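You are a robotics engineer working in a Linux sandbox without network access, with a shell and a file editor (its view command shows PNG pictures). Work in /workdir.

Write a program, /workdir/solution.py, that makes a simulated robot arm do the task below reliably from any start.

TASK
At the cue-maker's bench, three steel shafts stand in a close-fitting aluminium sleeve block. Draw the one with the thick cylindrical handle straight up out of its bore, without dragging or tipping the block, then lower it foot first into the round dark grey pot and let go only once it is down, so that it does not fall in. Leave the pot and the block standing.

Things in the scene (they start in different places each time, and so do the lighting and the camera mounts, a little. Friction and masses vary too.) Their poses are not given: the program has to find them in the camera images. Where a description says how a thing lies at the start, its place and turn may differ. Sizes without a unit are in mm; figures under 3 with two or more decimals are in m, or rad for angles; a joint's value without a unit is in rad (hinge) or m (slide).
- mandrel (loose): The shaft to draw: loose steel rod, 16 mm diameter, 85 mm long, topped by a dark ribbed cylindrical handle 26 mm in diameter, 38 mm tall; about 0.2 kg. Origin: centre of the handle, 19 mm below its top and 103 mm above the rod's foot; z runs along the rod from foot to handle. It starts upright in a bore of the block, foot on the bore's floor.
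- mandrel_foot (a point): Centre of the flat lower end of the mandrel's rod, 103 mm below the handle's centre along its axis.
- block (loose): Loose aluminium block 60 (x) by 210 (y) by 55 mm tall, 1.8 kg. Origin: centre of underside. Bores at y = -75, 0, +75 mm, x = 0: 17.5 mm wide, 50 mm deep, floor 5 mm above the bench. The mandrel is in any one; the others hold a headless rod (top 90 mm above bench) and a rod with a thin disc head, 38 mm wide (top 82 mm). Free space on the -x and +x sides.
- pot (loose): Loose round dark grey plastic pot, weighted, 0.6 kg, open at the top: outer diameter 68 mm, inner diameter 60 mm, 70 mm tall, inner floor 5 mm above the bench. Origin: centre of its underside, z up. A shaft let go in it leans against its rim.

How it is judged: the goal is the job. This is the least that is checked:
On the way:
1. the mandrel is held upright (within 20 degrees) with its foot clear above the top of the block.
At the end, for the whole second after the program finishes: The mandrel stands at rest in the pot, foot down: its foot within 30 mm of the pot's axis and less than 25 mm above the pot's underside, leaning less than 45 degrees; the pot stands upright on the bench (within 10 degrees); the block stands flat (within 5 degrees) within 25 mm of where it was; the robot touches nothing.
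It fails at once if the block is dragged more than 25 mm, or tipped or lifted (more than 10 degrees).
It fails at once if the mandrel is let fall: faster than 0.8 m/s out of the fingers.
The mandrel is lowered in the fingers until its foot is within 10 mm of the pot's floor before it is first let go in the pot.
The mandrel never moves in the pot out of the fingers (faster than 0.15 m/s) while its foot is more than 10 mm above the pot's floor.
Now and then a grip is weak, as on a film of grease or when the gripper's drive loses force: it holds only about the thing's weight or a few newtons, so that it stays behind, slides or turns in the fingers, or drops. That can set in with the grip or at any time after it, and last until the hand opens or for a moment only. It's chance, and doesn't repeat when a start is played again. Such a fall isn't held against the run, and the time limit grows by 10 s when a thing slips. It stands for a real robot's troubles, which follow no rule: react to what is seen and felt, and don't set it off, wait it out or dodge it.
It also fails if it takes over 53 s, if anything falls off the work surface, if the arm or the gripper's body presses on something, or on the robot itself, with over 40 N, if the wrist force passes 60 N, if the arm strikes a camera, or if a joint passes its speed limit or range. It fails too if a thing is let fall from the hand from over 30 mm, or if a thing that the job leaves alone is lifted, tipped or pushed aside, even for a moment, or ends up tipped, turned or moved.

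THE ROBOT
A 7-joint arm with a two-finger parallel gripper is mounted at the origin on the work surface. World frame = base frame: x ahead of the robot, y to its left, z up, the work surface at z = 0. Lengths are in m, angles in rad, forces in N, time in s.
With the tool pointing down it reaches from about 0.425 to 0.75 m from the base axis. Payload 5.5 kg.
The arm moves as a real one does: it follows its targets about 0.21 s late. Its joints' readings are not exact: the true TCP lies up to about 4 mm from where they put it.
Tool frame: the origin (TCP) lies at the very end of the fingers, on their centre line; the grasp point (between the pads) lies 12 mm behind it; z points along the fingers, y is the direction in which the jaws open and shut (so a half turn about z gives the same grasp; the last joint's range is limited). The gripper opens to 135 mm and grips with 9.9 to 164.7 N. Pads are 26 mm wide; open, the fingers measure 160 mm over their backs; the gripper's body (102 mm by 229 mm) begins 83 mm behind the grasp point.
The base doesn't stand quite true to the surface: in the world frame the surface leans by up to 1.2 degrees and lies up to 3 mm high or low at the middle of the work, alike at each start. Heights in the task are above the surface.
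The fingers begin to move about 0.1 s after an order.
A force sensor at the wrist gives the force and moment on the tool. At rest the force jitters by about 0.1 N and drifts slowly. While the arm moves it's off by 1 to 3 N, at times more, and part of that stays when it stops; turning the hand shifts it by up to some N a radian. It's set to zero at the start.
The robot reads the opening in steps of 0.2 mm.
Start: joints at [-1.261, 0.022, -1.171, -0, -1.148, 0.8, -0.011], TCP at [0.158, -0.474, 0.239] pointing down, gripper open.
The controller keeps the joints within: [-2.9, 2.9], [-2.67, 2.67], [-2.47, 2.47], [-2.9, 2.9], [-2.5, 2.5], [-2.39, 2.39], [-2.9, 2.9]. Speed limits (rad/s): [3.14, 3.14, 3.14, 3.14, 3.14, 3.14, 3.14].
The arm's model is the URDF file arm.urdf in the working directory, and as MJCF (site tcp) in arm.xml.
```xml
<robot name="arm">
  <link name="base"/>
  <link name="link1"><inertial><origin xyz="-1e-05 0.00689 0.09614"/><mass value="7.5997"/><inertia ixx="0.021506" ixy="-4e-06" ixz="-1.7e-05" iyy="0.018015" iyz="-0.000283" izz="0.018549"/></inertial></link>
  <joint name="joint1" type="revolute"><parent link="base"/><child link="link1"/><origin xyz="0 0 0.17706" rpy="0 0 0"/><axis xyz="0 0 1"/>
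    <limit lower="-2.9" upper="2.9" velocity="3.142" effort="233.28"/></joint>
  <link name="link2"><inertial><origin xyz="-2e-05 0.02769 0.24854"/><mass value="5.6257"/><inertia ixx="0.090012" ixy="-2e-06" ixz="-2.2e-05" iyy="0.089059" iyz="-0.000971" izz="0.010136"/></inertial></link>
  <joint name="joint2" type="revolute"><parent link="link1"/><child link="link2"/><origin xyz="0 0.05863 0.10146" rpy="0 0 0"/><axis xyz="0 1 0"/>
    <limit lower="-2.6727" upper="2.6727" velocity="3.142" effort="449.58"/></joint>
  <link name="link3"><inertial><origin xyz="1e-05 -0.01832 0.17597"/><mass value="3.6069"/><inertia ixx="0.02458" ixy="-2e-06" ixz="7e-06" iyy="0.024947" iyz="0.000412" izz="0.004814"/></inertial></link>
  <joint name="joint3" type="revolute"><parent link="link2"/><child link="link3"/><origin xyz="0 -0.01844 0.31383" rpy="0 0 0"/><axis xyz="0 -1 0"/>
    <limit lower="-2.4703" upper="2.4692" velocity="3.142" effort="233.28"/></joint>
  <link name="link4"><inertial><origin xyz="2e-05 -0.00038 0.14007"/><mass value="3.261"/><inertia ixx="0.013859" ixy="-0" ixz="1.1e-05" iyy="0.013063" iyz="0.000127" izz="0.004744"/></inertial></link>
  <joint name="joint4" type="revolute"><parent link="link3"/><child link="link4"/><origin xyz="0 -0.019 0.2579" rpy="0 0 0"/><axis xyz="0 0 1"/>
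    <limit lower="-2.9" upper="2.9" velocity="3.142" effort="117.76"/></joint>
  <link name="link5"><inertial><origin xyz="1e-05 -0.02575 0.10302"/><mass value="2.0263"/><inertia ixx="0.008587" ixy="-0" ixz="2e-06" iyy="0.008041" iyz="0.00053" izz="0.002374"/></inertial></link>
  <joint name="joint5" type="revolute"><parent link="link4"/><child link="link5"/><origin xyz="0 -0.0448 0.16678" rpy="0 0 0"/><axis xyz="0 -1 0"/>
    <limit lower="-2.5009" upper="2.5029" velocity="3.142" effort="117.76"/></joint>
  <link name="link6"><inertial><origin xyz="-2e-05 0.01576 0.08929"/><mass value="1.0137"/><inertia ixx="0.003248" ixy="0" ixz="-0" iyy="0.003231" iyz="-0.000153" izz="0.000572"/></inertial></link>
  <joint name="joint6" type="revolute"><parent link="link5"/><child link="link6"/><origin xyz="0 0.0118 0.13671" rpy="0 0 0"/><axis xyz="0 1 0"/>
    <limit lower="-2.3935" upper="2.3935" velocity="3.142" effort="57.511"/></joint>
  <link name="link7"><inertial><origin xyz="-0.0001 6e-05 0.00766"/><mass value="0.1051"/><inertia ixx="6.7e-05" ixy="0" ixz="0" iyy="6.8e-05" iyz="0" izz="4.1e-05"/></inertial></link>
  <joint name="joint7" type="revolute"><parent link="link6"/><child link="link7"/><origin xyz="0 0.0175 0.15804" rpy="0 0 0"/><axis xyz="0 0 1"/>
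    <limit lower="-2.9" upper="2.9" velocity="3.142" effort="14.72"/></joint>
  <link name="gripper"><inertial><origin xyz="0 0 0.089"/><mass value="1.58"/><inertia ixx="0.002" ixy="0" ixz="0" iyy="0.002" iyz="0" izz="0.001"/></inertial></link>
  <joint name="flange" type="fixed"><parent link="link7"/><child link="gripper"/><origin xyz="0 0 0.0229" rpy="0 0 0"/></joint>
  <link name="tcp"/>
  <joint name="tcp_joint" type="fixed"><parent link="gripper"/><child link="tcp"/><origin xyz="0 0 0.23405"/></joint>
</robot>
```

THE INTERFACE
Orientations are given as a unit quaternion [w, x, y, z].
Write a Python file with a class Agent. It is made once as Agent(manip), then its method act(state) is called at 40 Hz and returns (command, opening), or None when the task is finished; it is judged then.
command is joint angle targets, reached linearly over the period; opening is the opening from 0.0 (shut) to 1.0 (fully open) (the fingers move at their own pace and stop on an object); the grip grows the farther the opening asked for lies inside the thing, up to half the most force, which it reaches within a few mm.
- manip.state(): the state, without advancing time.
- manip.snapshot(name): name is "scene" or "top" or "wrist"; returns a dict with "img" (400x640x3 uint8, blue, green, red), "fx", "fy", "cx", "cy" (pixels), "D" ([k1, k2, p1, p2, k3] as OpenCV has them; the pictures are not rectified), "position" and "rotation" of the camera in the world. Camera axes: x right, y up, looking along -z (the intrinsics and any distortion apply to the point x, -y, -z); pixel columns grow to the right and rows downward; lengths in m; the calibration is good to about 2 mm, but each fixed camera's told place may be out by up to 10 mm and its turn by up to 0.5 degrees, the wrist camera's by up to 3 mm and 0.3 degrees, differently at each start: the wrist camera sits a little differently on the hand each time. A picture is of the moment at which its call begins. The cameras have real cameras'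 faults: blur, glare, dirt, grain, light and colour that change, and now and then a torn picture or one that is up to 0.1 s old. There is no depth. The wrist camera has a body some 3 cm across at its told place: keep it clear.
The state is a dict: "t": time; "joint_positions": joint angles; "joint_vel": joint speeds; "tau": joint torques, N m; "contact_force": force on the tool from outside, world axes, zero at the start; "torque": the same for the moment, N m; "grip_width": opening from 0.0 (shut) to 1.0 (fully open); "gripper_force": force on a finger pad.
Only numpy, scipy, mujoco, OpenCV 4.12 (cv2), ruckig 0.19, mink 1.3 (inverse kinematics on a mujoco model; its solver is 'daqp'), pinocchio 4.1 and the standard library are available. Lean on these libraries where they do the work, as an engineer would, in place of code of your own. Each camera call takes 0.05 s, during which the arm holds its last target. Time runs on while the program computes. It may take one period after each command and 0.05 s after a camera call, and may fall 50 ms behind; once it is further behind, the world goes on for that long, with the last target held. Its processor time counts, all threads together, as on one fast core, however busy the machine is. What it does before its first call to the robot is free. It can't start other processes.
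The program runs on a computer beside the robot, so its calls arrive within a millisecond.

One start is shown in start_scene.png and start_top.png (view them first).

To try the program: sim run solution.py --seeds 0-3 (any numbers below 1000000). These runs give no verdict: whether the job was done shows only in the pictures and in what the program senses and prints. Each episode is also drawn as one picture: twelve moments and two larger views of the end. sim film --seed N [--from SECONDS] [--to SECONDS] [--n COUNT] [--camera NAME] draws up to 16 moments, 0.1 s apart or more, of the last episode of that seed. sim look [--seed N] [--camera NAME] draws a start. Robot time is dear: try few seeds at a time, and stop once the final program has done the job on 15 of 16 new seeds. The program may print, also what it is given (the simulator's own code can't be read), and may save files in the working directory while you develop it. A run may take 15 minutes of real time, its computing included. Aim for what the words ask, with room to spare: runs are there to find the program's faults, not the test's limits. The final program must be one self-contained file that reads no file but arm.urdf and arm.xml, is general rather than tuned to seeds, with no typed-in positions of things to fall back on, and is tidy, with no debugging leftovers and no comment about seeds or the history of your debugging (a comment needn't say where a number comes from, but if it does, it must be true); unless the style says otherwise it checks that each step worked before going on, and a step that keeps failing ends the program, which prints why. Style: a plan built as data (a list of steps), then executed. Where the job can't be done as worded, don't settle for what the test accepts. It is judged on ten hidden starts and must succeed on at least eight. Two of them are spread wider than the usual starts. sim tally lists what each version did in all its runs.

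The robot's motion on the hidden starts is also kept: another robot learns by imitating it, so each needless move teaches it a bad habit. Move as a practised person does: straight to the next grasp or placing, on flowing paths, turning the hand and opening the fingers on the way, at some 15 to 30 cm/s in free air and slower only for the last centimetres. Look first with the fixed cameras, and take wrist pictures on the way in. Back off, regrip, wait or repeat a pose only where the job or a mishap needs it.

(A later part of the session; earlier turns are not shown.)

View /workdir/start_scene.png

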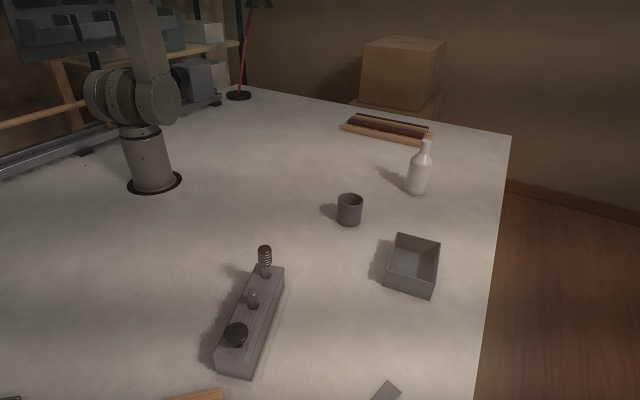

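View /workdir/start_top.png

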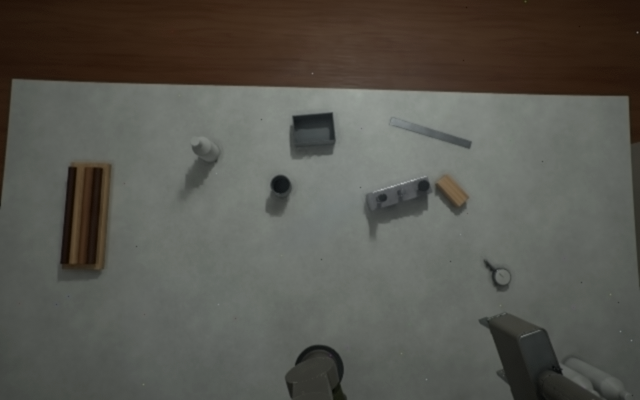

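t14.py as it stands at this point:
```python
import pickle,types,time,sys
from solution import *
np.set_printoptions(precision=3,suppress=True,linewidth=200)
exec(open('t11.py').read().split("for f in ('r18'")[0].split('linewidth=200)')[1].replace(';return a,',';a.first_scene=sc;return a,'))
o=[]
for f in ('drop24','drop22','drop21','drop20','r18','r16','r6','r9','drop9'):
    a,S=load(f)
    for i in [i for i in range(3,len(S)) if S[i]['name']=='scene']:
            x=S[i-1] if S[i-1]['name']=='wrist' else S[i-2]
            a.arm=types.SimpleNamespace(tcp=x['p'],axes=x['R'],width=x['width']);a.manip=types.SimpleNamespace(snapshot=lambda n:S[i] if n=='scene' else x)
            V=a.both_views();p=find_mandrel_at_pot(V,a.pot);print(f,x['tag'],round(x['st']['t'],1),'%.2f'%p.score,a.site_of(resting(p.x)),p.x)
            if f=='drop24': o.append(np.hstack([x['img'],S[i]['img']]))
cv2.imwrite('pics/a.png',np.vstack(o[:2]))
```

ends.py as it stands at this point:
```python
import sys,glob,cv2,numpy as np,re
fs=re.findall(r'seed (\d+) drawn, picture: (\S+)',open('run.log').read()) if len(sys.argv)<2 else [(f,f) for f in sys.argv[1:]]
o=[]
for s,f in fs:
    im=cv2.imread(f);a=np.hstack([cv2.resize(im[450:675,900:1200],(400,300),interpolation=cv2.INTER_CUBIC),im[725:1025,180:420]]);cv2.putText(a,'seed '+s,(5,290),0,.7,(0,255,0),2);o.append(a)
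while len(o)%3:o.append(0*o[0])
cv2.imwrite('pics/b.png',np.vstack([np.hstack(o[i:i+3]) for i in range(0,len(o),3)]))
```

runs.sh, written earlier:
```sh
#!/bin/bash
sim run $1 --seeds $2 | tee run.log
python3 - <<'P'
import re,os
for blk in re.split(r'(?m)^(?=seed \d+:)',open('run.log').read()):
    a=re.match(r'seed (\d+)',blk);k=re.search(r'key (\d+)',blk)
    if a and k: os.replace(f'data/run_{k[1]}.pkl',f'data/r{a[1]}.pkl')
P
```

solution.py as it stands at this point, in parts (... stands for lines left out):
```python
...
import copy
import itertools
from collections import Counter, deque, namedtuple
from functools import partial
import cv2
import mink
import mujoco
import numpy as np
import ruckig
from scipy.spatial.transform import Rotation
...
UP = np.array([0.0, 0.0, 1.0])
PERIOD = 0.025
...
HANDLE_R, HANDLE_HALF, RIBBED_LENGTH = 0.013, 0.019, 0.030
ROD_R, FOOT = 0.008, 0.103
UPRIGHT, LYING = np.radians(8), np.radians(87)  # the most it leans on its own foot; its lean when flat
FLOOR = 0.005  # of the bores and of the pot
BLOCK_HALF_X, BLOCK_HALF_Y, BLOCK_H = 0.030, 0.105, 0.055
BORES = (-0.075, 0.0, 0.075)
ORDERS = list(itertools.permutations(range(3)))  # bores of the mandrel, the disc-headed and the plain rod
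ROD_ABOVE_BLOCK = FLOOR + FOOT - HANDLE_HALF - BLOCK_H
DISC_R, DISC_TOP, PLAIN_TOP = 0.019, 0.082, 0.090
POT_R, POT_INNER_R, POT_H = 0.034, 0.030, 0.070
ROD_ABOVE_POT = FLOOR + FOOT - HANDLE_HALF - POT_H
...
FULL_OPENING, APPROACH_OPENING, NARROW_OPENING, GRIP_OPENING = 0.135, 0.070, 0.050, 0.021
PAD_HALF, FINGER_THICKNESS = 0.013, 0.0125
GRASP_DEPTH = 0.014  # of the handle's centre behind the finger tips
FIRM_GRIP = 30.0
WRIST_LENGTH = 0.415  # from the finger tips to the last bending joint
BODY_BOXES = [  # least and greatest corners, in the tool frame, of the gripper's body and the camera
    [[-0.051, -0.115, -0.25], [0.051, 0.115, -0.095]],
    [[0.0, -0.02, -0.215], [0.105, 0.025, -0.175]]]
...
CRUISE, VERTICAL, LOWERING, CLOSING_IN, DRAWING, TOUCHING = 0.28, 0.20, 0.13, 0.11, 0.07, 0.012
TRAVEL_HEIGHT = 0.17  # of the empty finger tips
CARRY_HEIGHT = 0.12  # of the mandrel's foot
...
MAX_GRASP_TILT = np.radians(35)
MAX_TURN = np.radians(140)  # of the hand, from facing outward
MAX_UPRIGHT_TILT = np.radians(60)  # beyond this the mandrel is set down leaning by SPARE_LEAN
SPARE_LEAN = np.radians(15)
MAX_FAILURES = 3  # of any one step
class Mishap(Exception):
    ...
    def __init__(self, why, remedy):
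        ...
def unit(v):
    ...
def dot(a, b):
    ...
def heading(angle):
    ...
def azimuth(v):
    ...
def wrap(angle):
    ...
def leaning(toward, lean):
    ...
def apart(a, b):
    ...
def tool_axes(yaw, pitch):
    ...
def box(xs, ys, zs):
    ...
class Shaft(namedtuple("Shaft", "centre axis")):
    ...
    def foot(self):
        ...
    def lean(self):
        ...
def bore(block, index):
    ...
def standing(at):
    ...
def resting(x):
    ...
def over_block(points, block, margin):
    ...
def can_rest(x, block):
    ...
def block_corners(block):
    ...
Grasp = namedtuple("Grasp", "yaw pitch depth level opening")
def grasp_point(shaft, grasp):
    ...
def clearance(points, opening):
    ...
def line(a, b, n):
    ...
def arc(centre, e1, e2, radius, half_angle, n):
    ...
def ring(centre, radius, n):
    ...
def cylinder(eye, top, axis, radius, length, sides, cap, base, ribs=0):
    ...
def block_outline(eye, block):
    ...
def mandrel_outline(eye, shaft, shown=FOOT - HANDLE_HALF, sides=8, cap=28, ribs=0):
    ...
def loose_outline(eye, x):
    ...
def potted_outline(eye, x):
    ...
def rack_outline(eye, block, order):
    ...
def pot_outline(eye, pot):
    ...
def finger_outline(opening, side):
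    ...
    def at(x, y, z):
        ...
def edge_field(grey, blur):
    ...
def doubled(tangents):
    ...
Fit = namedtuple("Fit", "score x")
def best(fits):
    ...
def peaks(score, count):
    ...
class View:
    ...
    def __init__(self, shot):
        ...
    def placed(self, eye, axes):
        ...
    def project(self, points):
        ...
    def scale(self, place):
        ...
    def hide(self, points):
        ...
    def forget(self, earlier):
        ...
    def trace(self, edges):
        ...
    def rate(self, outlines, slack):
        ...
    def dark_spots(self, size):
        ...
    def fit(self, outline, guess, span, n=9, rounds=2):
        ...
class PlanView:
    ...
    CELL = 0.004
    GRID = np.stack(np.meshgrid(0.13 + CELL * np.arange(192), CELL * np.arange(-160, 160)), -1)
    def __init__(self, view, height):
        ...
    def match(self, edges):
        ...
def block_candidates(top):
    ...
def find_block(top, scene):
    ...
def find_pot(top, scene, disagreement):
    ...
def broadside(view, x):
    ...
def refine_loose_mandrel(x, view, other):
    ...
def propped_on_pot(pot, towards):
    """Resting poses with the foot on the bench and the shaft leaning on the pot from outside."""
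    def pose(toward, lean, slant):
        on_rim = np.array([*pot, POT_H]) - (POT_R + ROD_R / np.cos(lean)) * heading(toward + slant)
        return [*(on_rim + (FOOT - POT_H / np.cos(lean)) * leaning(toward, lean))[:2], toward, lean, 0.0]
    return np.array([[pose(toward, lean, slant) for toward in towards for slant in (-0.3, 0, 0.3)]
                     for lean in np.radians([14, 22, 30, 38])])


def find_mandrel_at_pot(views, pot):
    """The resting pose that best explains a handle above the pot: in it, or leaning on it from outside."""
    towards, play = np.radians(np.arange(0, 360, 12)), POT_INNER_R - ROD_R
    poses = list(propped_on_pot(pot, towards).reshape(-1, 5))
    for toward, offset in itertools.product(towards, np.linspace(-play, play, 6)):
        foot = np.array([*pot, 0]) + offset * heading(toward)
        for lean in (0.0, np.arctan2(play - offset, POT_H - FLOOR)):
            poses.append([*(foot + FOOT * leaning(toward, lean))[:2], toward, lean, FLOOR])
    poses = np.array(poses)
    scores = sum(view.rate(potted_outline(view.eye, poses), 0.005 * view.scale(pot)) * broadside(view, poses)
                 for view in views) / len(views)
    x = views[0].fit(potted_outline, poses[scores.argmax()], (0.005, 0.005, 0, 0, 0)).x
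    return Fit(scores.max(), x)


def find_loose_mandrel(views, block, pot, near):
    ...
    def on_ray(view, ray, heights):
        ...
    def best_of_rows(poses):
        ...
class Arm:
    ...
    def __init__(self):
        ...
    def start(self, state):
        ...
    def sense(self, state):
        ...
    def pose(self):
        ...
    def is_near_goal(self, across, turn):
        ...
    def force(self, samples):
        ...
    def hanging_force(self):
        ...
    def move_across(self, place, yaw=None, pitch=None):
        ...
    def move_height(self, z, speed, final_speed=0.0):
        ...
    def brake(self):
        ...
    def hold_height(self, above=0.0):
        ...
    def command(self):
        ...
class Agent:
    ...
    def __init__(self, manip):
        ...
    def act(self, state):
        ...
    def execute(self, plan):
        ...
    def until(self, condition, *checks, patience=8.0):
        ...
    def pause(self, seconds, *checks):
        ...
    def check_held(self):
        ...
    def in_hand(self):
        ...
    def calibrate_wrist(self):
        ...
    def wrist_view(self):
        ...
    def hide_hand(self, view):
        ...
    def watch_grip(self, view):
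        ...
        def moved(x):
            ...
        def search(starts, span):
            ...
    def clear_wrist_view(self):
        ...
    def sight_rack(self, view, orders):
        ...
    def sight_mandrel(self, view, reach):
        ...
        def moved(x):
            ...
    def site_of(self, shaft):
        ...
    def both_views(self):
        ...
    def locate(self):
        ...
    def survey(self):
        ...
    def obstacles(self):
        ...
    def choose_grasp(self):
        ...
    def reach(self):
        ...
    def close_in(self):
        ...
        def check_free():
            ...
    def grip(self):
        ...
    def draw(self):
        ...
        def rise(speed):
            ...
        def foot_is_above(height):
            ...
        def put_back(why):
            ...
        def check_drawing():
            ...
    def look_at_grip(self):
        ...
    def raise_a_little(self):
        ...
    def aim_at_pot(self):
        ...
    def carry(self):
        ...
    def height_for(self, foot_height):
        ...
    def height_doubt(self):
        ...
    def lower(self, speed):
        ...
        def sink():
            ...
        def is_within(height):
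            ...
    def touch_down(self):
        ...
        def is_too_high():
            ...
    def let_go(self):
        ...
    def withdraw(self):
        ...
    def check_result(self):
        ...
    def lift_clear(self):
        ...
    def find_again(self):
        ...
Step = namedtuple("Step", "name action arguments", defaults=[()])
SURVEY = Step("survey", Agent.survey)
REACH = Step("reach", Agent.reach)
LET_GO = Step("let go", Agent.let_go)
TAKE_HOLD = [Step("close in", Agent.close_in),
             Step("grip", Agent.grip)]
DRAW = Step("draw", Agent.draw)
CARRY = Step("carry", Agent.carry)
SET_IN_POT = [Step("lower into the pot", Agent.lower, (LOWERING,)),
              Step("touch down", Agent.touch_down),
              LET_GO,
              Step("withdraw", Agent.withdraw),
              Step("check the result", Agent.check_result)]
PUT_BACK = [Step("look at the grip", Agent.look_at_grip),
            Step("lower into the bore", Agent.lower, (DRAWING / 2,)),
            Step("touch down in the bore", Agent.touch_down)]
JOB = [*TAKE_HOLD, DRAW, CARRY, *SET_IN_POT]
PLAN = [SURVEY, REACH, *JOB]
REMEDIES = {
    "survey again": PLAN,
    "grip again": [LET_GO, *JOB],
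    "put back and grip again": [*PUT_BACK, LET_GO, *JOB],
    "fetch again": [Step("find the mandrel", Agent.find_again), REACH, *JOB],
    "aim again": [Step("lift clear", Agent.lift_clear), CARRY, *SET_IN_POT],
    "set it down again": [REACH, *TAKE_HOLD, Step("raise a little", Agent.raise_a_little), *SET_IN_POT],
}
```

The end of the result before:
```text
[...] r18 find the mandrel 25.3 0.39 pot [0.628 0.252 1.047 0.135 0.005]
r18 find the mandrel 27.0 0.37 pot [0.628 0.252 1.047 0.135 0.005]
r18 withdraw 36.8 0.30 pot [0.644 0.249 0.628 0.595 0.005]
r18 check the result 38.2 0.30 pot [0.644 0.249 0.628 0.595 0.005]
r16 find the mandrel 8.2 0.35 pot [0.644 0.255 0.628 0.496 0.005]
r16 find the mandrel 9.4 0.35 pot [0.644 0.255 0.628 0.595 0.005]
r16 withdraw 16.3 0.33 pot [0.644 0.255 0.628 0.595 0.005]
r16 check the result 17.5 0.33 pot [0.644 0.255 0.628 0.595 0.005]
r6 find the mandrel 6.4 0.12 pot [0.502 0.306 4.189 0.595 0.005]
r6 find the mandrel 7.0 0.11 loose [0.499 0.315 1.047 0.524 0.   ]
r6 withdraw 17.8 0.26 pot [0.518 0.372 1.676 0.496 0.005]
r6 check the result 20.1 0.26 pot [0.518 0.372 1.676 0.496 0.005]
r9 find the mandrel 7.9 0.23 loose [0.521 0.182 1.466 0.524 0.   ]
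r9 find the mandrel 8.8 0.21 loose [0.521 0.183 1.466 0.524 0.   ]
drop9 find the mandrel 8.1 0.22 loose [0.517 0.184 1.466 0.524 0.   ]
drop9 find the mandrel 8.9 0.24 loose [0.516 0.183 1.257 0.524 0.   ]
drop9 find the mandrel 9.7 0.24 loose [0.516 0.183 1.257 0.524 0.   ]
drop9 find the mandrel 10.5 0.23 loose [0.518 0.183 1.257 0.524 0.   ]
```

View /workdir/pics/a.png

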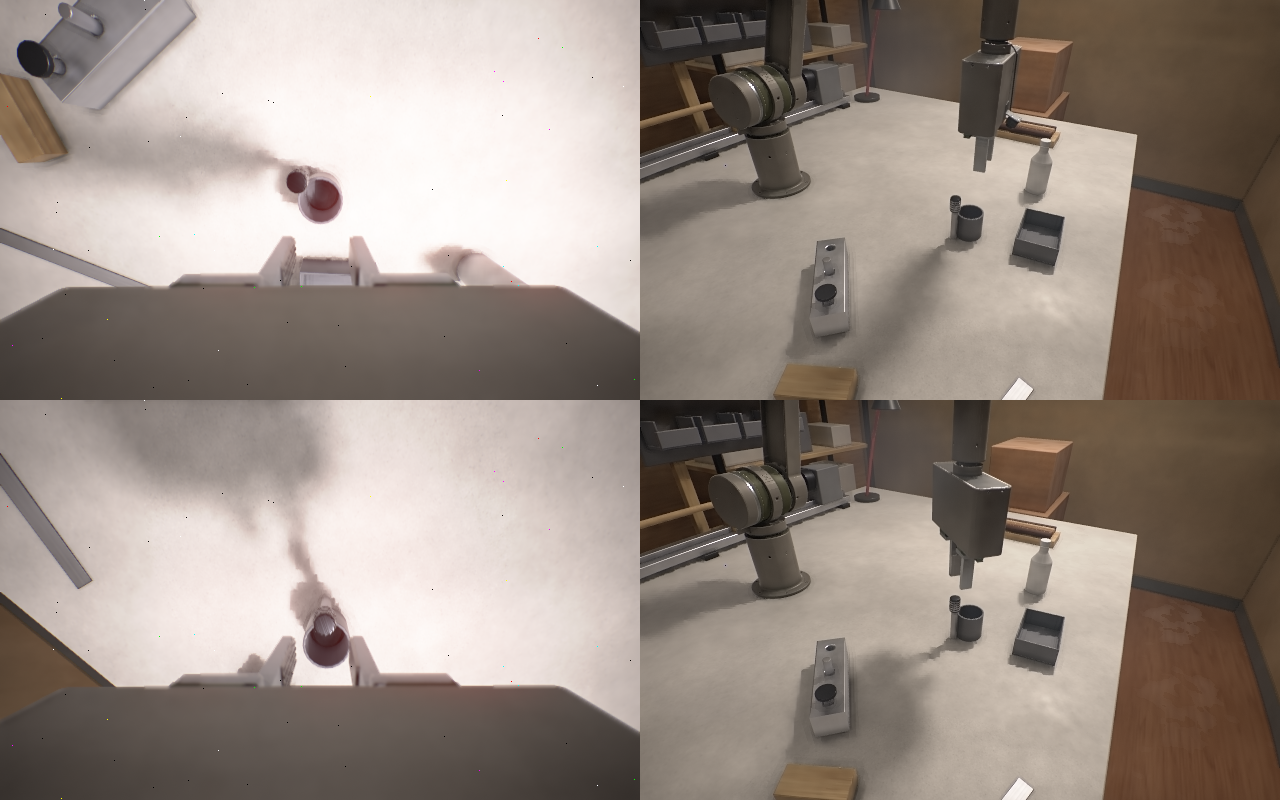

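```bash
cd /workdir; sed -i 's/np.radians(\[14, 22, 30, 38\])/np.radians([0, 7, 14, 22, 30, 38])/; s/"""Resting poses with the foot on the bench and the shaft leaning on the pot from outside."""/"""Resting poses with the foot on the bench and the shaft against the outside of the pot."""/; s/in it, or leaning on it from outside\./in it, or against its outside./' solution.py; OMP_NUM_THREADS=1 python3 t14.py | awk '{print $1,$(NF-8),$(NF-7),$(NF-6),$(NF-5),$(NF-4)}' | grep 'drop24\|r18\|r16\|r6\|drop2[01]' | cut -c1-60; python3 -m pyflakes solution.py 2>&1 | head; ./runs.sh solution.py 100-105; python3 ends.py
```

View /workdir/pics/b.png

```text
drop24 7.2 0.31 loose [0.591 0.035
drop24 14.1 0.30 loose [0.594 0.04
drop24 15.5 0.28 loose [0.589 0.036
drop21 6.5 0.12 loose [0.434 0.199
drop21 7.4 0.14 loose [0.433 0.2
drop21 8.3 0.14 loose [0.433 0.201
drop21 withdraw 20.6 0.30 pot [0.474
drop20 mandrel 6.6 0.11 pot [0.515
drop20 mandrel 7.9 0.11 pot [0.526
drop20 withdraw 20.4 0.31 pot [0.541
r18 7.3 0.09 loose [0.6 0.201
r18 8.6 0.09 loose [0.59 0.224
r18 withdraw 21.5 0.31 pot [0.625
r18 result 22.9 0.34 pot [0.625
r18 mandrel 25.3 0.39 pot [0.628
r18 mandrel 27.0 0.37 pot [0.628
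r18 withdraw 36.8 0.30 pot [0.644
r18 result 38.2 0.30 pot [0.644
r16 mandrel 8.2 0.35 pot [0.644
r16 mandrel 9.4 0.35 pot [0.644
r16 withdraw 16.3 0.33 pot [0.644
r16 result 17.5 0.33 pot [0.644
r6 mandrel 6.4 0.12 pot [0.502
r6 7.0 0.11 loose [0.499 0.315
r6 withdraw 17.8 0.26 pot [0.518
r6 result 20.1 0.26 pot [0.518
seed 100: ran (11.56 s, 0.23 s of it while the program computed)
  peaks (forces smoothed over 0.04 s; joint_speed as a share of its limit): {'wrist_N': 14.02, 'joint_speed': 0.19}
  printed:
    Done: the mandrel stands in the pot.
seed 101: ran (11.82 s, 0.22 s of it while the program computed)
  peaks (forces smoothed over 0.04 s; joint_speed as a share of its limit): {'wrist_N': 10.51, 'joint_speed': 0.18}
  printed:
    Done: the mandrel stands in the pot.
seed 102: ran (11.38 s, 0.21 s of it while the program computed)
  peaks (forces smoothed over 0.04 s; joint_speed as a share of its limit): {'wrist_N': 10.94, 'joint_speed': 0.2}
  printed:
    Done: the mandrel stands in the pot.
seed 103: ran (10.97 s, 0.2 s of it while the program computed)
  peaks (forces smoothed over 0.04 s; joint_speed as a share of its limit): {'wrist_N': 14.7, 'joint_speed': 0.19}
  printed:
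    Done: the mandrel stands in the pot.
seed 104: ran (11.52 s, 0.2 s of it while the program computed)
  peaks (forces smoothed over 0.04 s; joint_speed as a share of its limit): {'wrist_N': 13.44, 'joint_speed': 0.19}
  printed:
    Done: the mandrel stands in the pot.
seed 105: ran (11.81 s, 0.11 s of it while the program computed)
  peaks (forces smoothed over 0.04 s; joint_speed as a share of its limit): {'wrist_N': 13.76, 'joint_speed': 0.19}
  printed:
    Done: the mandrel stands in the pot.
seed 100 drawn, picture: /workdir/pics/film_61_100.png
seed 101 drawn, picture: /workdir/pics/film_61_101.png
seed 102 drawn, picture: /workdir/pics/film_61_102.png
seed 103 drawn, picture: /workdir/pics/film_61_103.png
seed 104 drawn, picture: /workdir/pics/film_61_104.png
seed 105 drawn, picture: /workdir/pics/film_61_105.png
6 run
```

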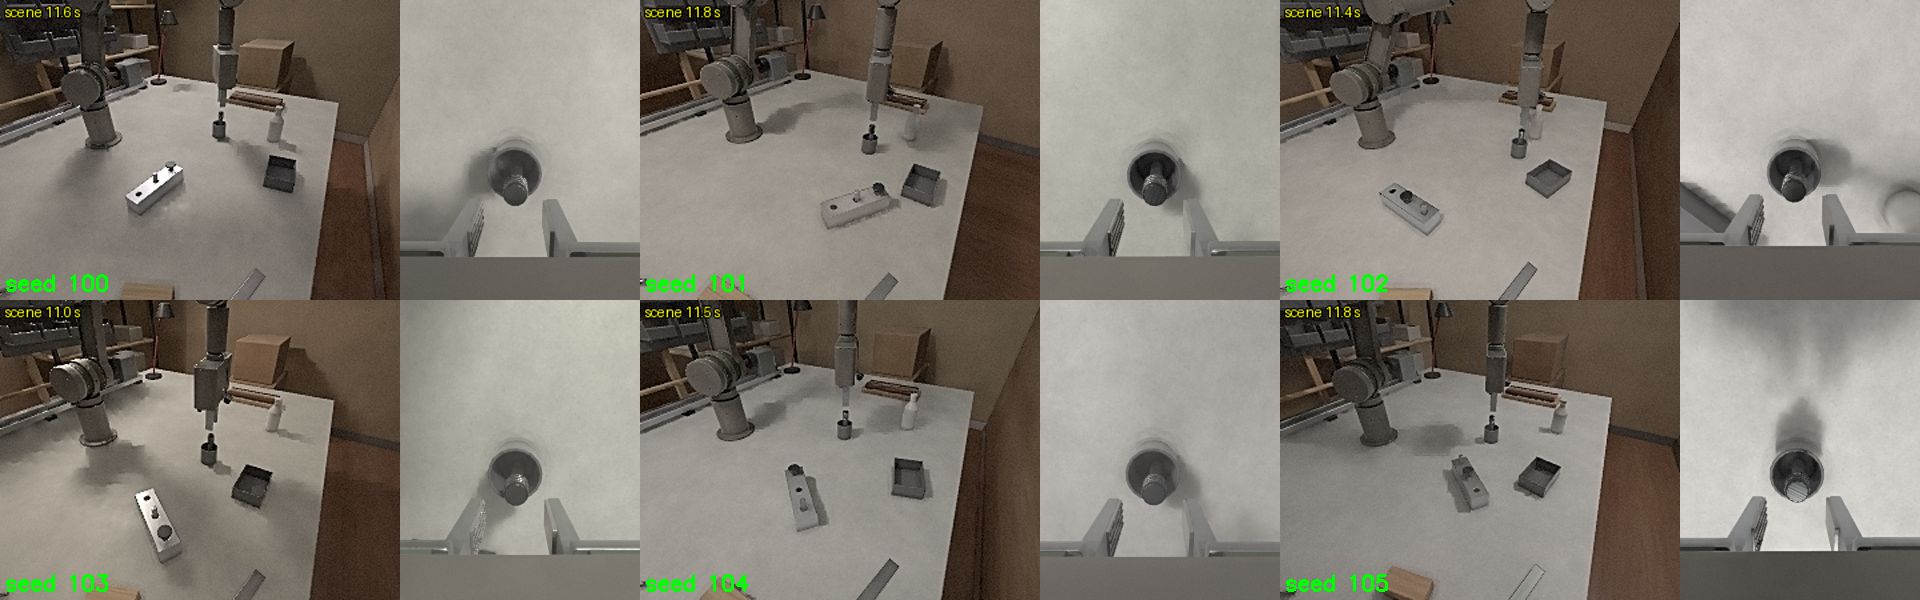

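```bash
cd /workdir; sim film --seed 102 --from 7.5 --to 10.5 --n 4 --camera scene;  ./runs.sh solution.py 106-110 | grep -v drawn; python3 ends.py
```

View /workdir/pics/film_61_102.png

View /workdir/pics/b.png

```text
picture: /workdir/pics/part_3_102.png
seed 106: ran (11.07 s, 0.28 s of it while the program computed)
  peaks (forces smoothed over 0.04 s; joint_speed as a share of its limit): {'wrist_N': 13.0, 'joint_speed': 0.2}
  printed:
    Done: the mandrel stands in the pot.
seed 107: ran (11.06 s, 0.18 s of it while the program computed)
  peaks (forces smoothed over 0.04 s; joint_speed as a share of its limit): {'wrist_N': 13.4, 'joint_speed': 0.19}
  printed:
    Done: the mandrel stands in the pot.
seed 108: ran (11.9 s, 0.17 s of it while the program computed)
  peaks (forces smoothed over 0.04 s; joint_speed as a share of its limit): {'wrist_N': 10.47, 'joint_speed': 0.17}
  printed:
    Done: the mandrel stands in the pot.
seed 109: ran (11.86 s, 0.18 s of it while the program computed)
  peaks (forces smoothed over 0.04 s; joint_speed as a share of its limit): {'wrist_N': 12.0, 'joint_speed': 0.19}
  printed:
    Done: the mandrel stands in the pot.
seed 110: ran (12.17 s, 0.17 s of it while the program computed)
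  peaks (forces smoothed over 0.04 s; joint_speed as a share of its limit): {'wrist_N': 11.48, 'joint_speed': 0.18}
  printed:
    Done: the mandrel stands in the pot.
5 run
```

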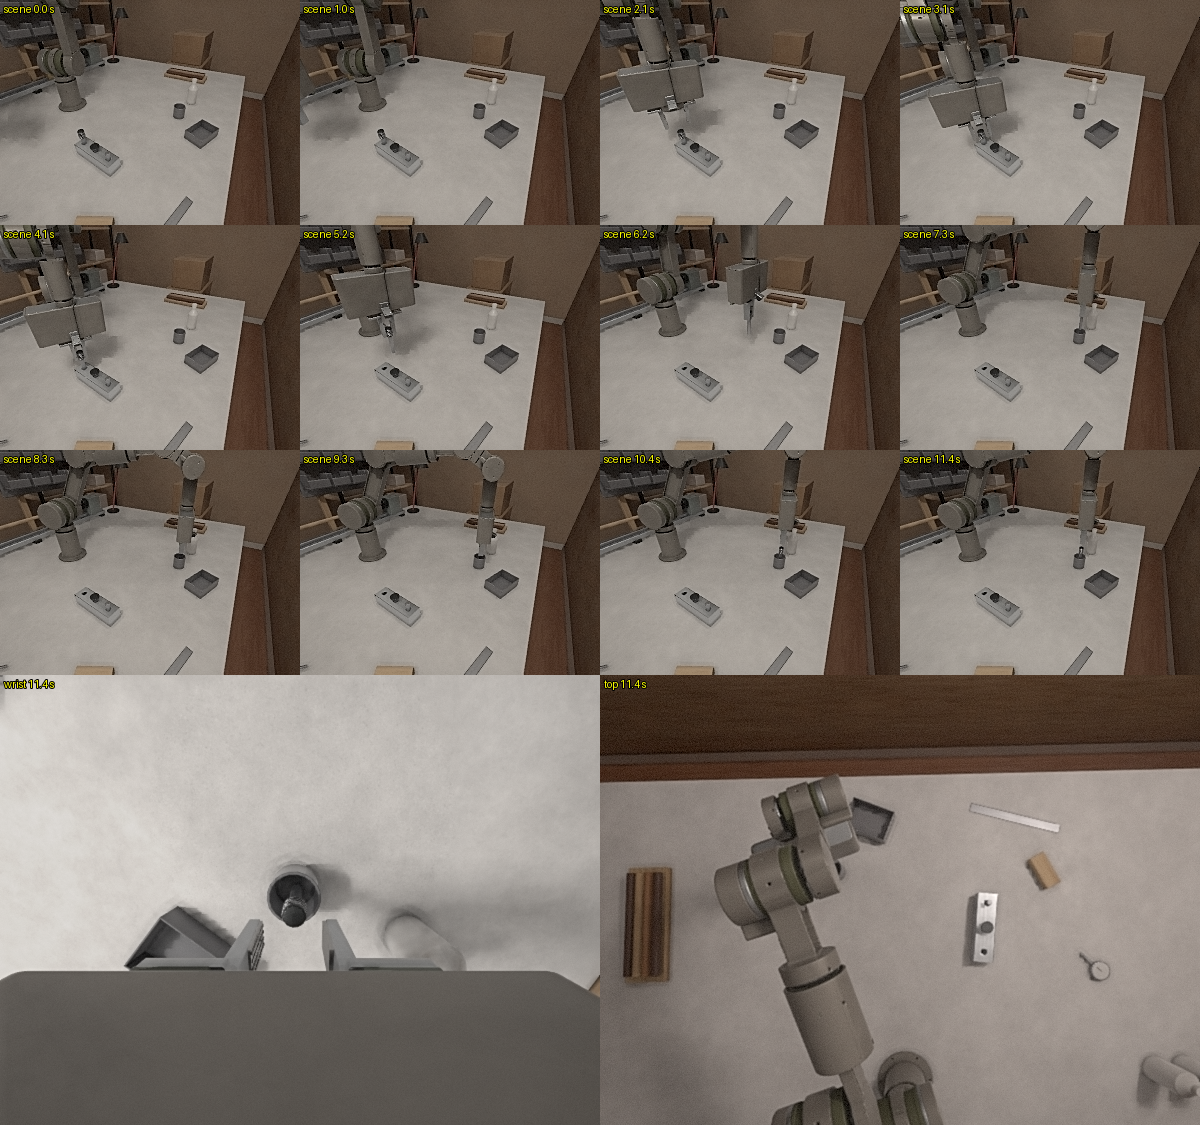

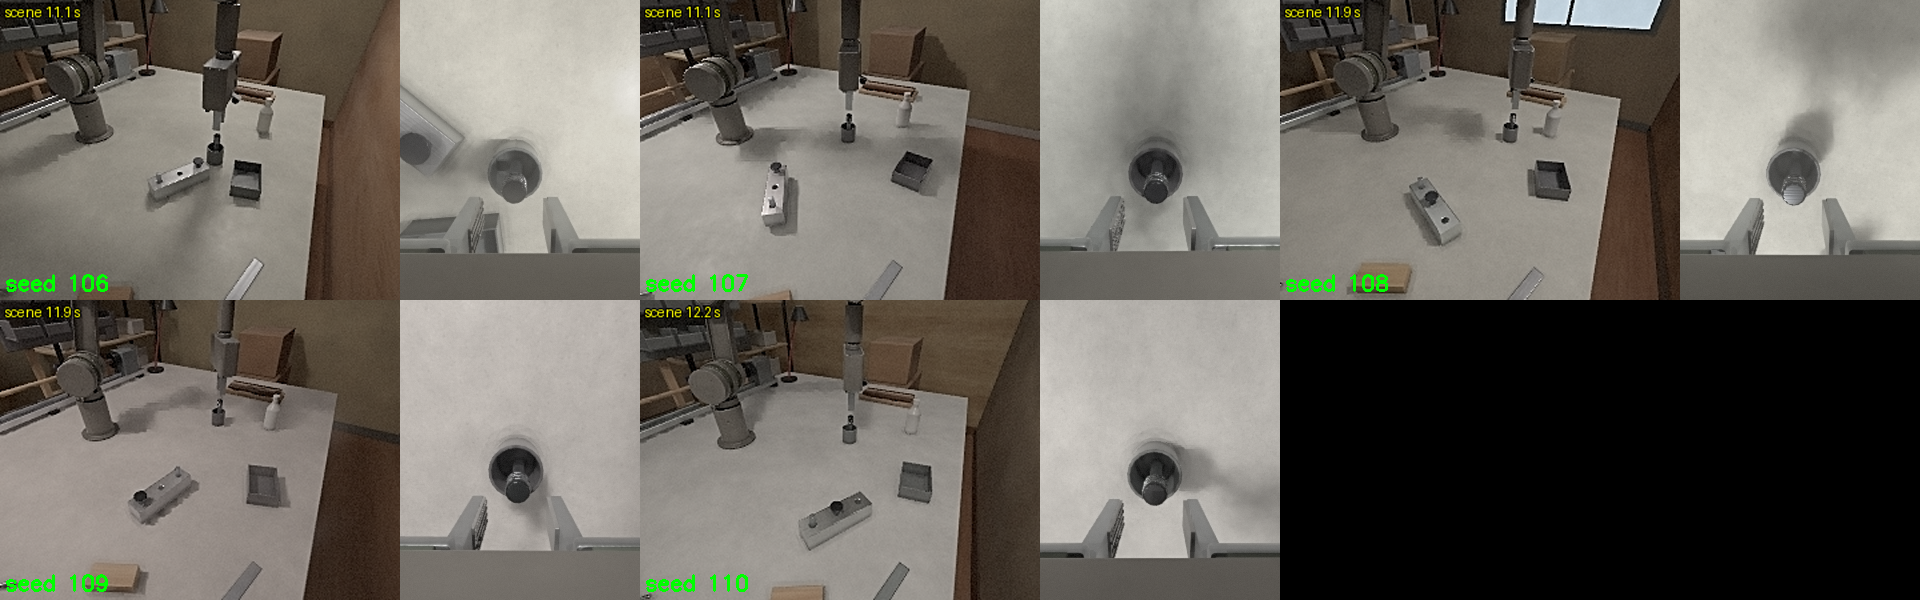

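```bash
cd /workdir && ./runs.sh solution.py 111-115; python3 ends.py
```

```text
seed 111: ran (11.11 s, 0.21 s of it while the program computed)
  peaks (forces smoothed over 0.04 s; joint_speed as a share of its limit): {'wrist_N': 15.78, 'joint_speed': 0.22}
  printed:
    Done: the mandrel stands in the pot.
seed 112: ran (11.35 s, 0.17 s of it while the program computed)
  peaks (forces smoothed over 0.04 s; joint_speed as a share of its limit): {'wrist_N': 12.12, 'joint_speed': 0.19}
  printed:
    Done: the mandrel stands in the pot.
seed 113: ran (11.97 s, 0.2 s of it while the program computed)
  peaks (forces smoothed over 0.04 s; joint_speed as a share of its limit): {'wrist_N': 12.19, 'joint_speed': 0.18}
  printed:
    Done: the mandrel stands in the pot.
seed 114: ran (11.79 s, 0.19 s of it while the program computed)
  peaks (forces smoothed over 0.04 s; joint_speed as a share of its limit): {'wrist_N': 17.8, 'joint_speed': 0.2}
  printed:
    Done: the mandrel stands in the pot.
seed 115: ran (11.42 s, 0.17 s of it while the program computed)
  peaks (forces smoothed over 0.04 s; joint_speed as a share of its limit): {'wrist_N': 18.39, 'joint_speed': 0.21}
  printed:
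    Done: the mandrel stands in the pot.
seed 111 drawn, picture: /workdir/pics/film_71_111.png
seed 112 drawn, picture: /workdir/pics/film_71_112.png
seed 113 drawn, picture: /workdir/pics/film_71_113.png
seed 114 drawn, picture: /workdir/pics/film_71_114.png
seed 115 drawn, picture: /workdir/pics/film_71_115.png
5 run
```

View /workdir/pics/b.png

```bash
cd /workdir && sim tally | tail -60; grep -n -i -E "seed|debug|imwrite|open\(" solution.py
```

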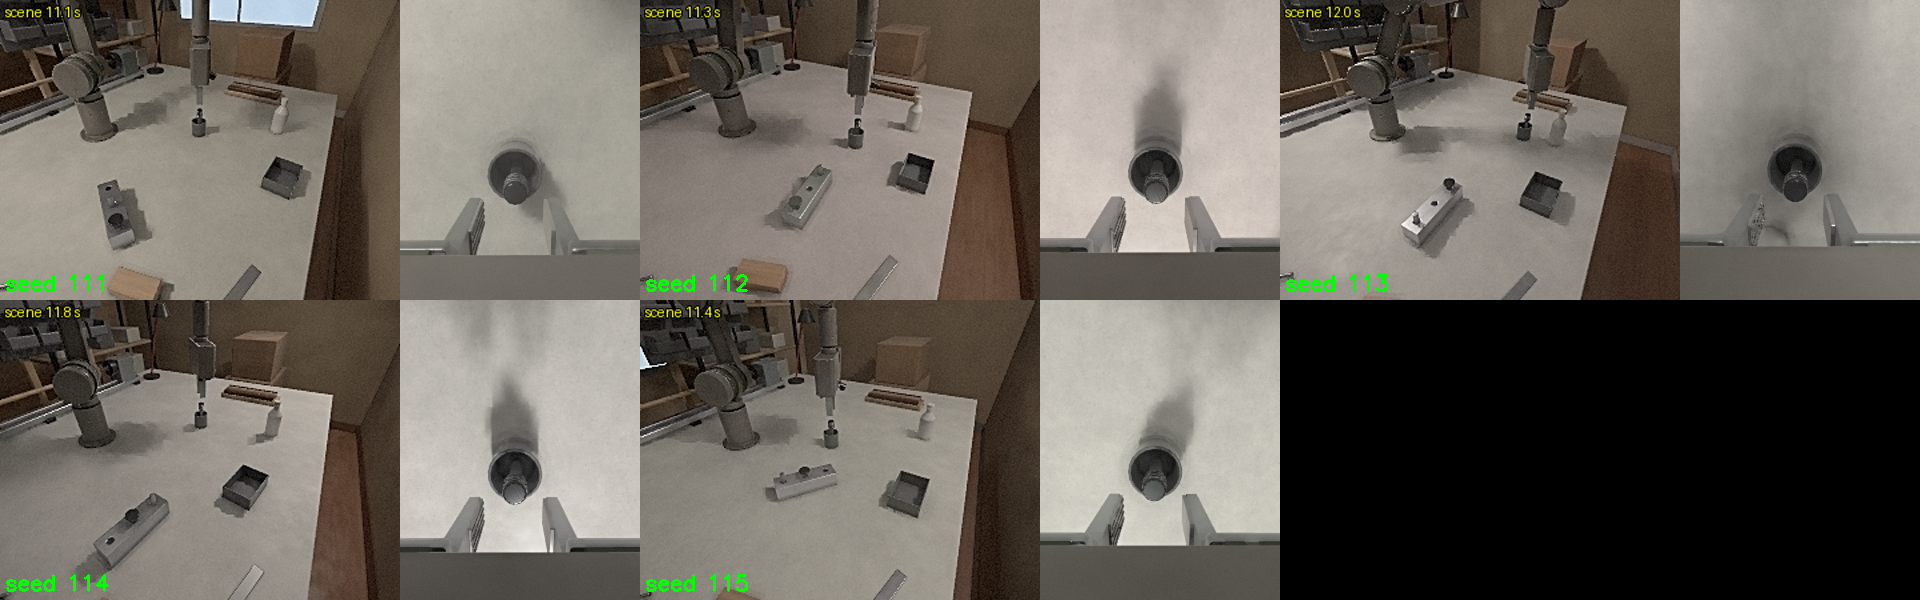

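```text
versions 1-8: 40 runs
version 9, devslip.py: 1 runs, on seeds 12; peak wrist force 12 N, highest fall 0 mm, largest shift of a thing to be left alone 0 mm
version 10, devslip.py: 1 runs, on seeds 13; peak wrist force 18 N, highest fall 0 mm, largest shift of a thing to be left alone 0 mm
version 11, devslip.py: 1 runs, on seeds 16; peak wrist force 63 N, highest fall 54 mm, largest shift of a thing to be left alone 0 mm
version 12, devslip.py: 1 runs, on seeds 16; peak wrist force 10 N, highest fall 66 mm, largest shift of a thing to be left alone 0 mm
version 13, devslip.py: 1 runs, on seeds 17; peak wrist force 12 N, highest fall 0 mm, largest shift of a thing to be left alone 1 mm
version 14, devslip.py: 1 runs, on seeds 18; peak wrist force 6 N, highest fall 100 mm, largest shift of a thing to be left alone 0 mm
version 15, devslip.py: 1 runs, on seeds 19; peak wrist force 12 N, highest fall 6 mm, largest shift of a thing to be left alone 0 mm
version 16, devdrop.py: 4 runs, on seeds 20-23; peak wrist force 16 N, highest fall 121 mm, largest shift of a thing to be left alone 1 mm
version 17, devdrop.py: 2 runs, on seeds 22,24; peak wrist force 13 N, highest fall 92 mm, largest shift of a thing to be left alone 1 mm
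version 18, devslip.py: 1 runs, on seeds 25; peak wrist force 10 N, highest fall 0 mm, largest shift of a thing to be left alone 0 mm
version 19, devslip.py: 1 runs, on seeds 26; peak wrist force 12 N, highest fall 0 mm, largest shift of a thing to be left alone 0 mm
version 20, solution.py as it stands: 16 runs, on seeds 100-115; peak wrist force 18 N, highest fall 0 mm, largest shift of a thing to be left alone 1 mm
```

```bash
cd /workdir && sim tally --help 2>&1 | head -20; sim tally | head -20; sim film --seed 113 --from 5 --to 12 --n 12 --camera scene
```

View /workdir/pics/film_71_113.png

```text
usage: sim tally [-h] [program]

positional arguments:
  program

options:
  -h, --help  show this help message and exit
versions 1-8: 40 runs
version 9, devslip.py: 1 runs, on seeds 12; peak wrist force 12 N, highest fall 0 mm, largest shift of a thing to be left alone 0 mm
version 10, devslip.py: 1 runs, on seeds 13; peak wrist force 18 N, highest fall 0 mm, largest shift of a thing to be left alone 0 mm
version 11, devslip.py: 1 runs, on seeds 16; peak wrist force 63 N, highest fall 54 mm, largest shift of a thing to be left alone 0 mm
version 12, devslip.py: 1 runs, on seeds 16; peak wrist force 10 N, highest fall 66 mm, largest shift of a thing to be left alone 0 mm
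version 13, devslip.py: 1 runs, on seeds 17; peak wrist force 12 N, highest fall 0 mm, largest shift of a thing to be left alone 1 mm
version 14, devslip.py: 1 runs, on seeds 18; peak wrist force 6 N, highest fall 100 mm, largest shift of a thing to be left alone 0 mm
version 15, devslip.py: 1 runs, on seeds 19; peak wrist force 12 N, highest fall 6 mm, largest shift of a thing to be left alone 0 mm
version 16, devdrop.py: 4 runs, on seeds 20-23; peak wrist force 16 N, highest fall 121 mm, largest shift of a thing to be left alone 1 mm
version 17, devdrop.py: 2 runs, on seeds 22,24; peak wrist force 13 N, highest fall 92 mm, largest shift of a thing to be left alone 1 mm
version 18, devslip.py: 1 runs, on seeds 25; peak wrist force 10 N, highest fall 0 mm, largest shift of a thing to be left alone 0 mm
version 19, devslip.py: 1 runs, on seeds 26; peak wrist force 12 N, highest fall 0 mm, largest shift of a thing to be left alone 0 mm
version 20, solution.py as it stands: 16 runs, on seeds 100-115; peak wrist force 18 N, highest fall 0 mm, largest shift of a thing to be left alone 1 mm
picture: /workdir/pics/part_4_113.png
```

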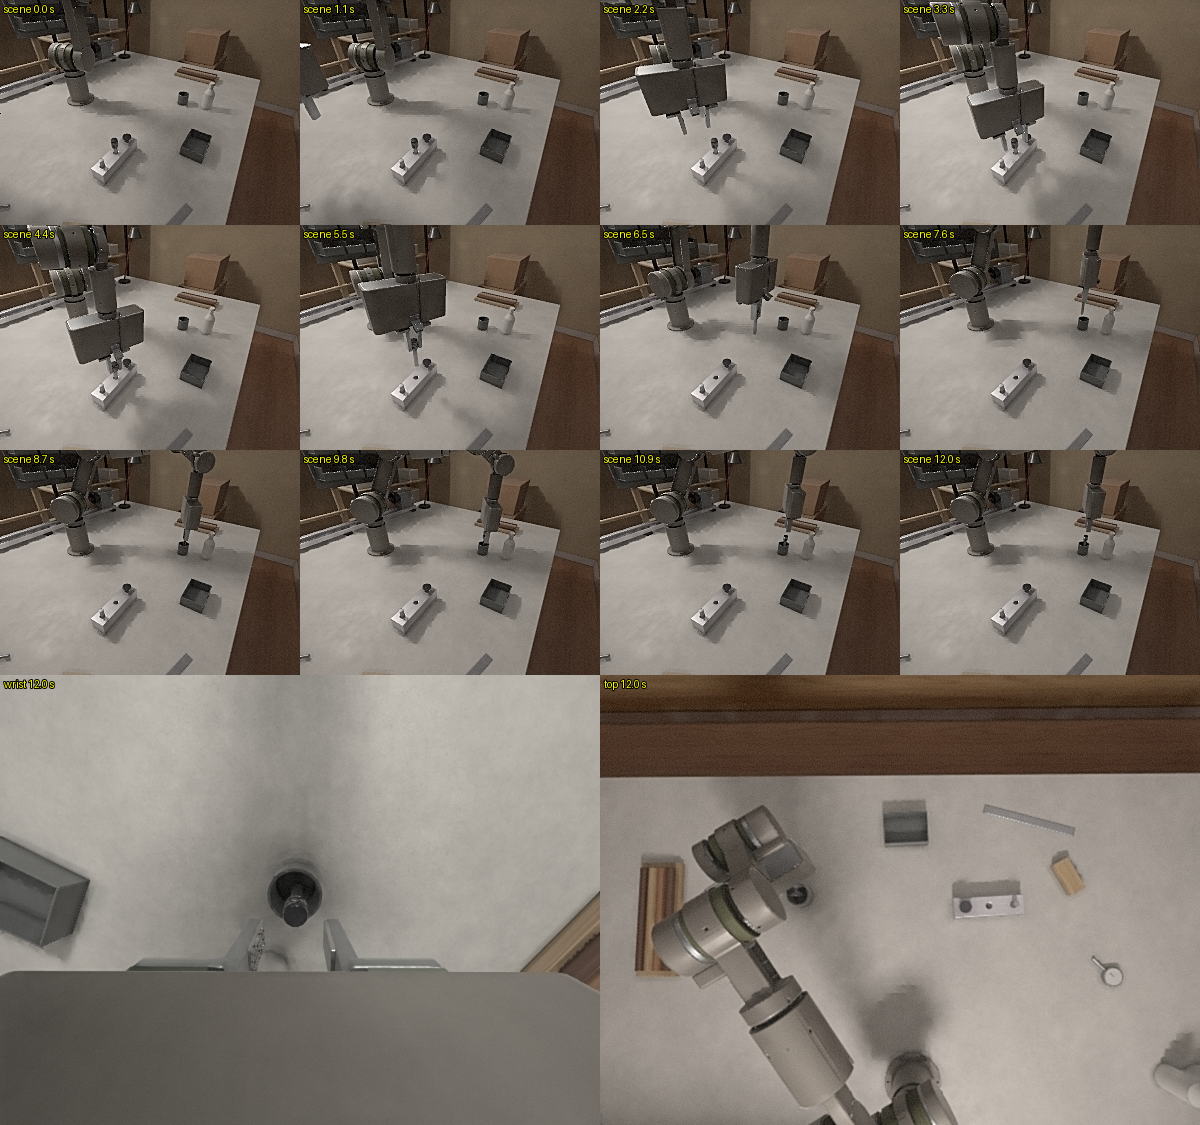

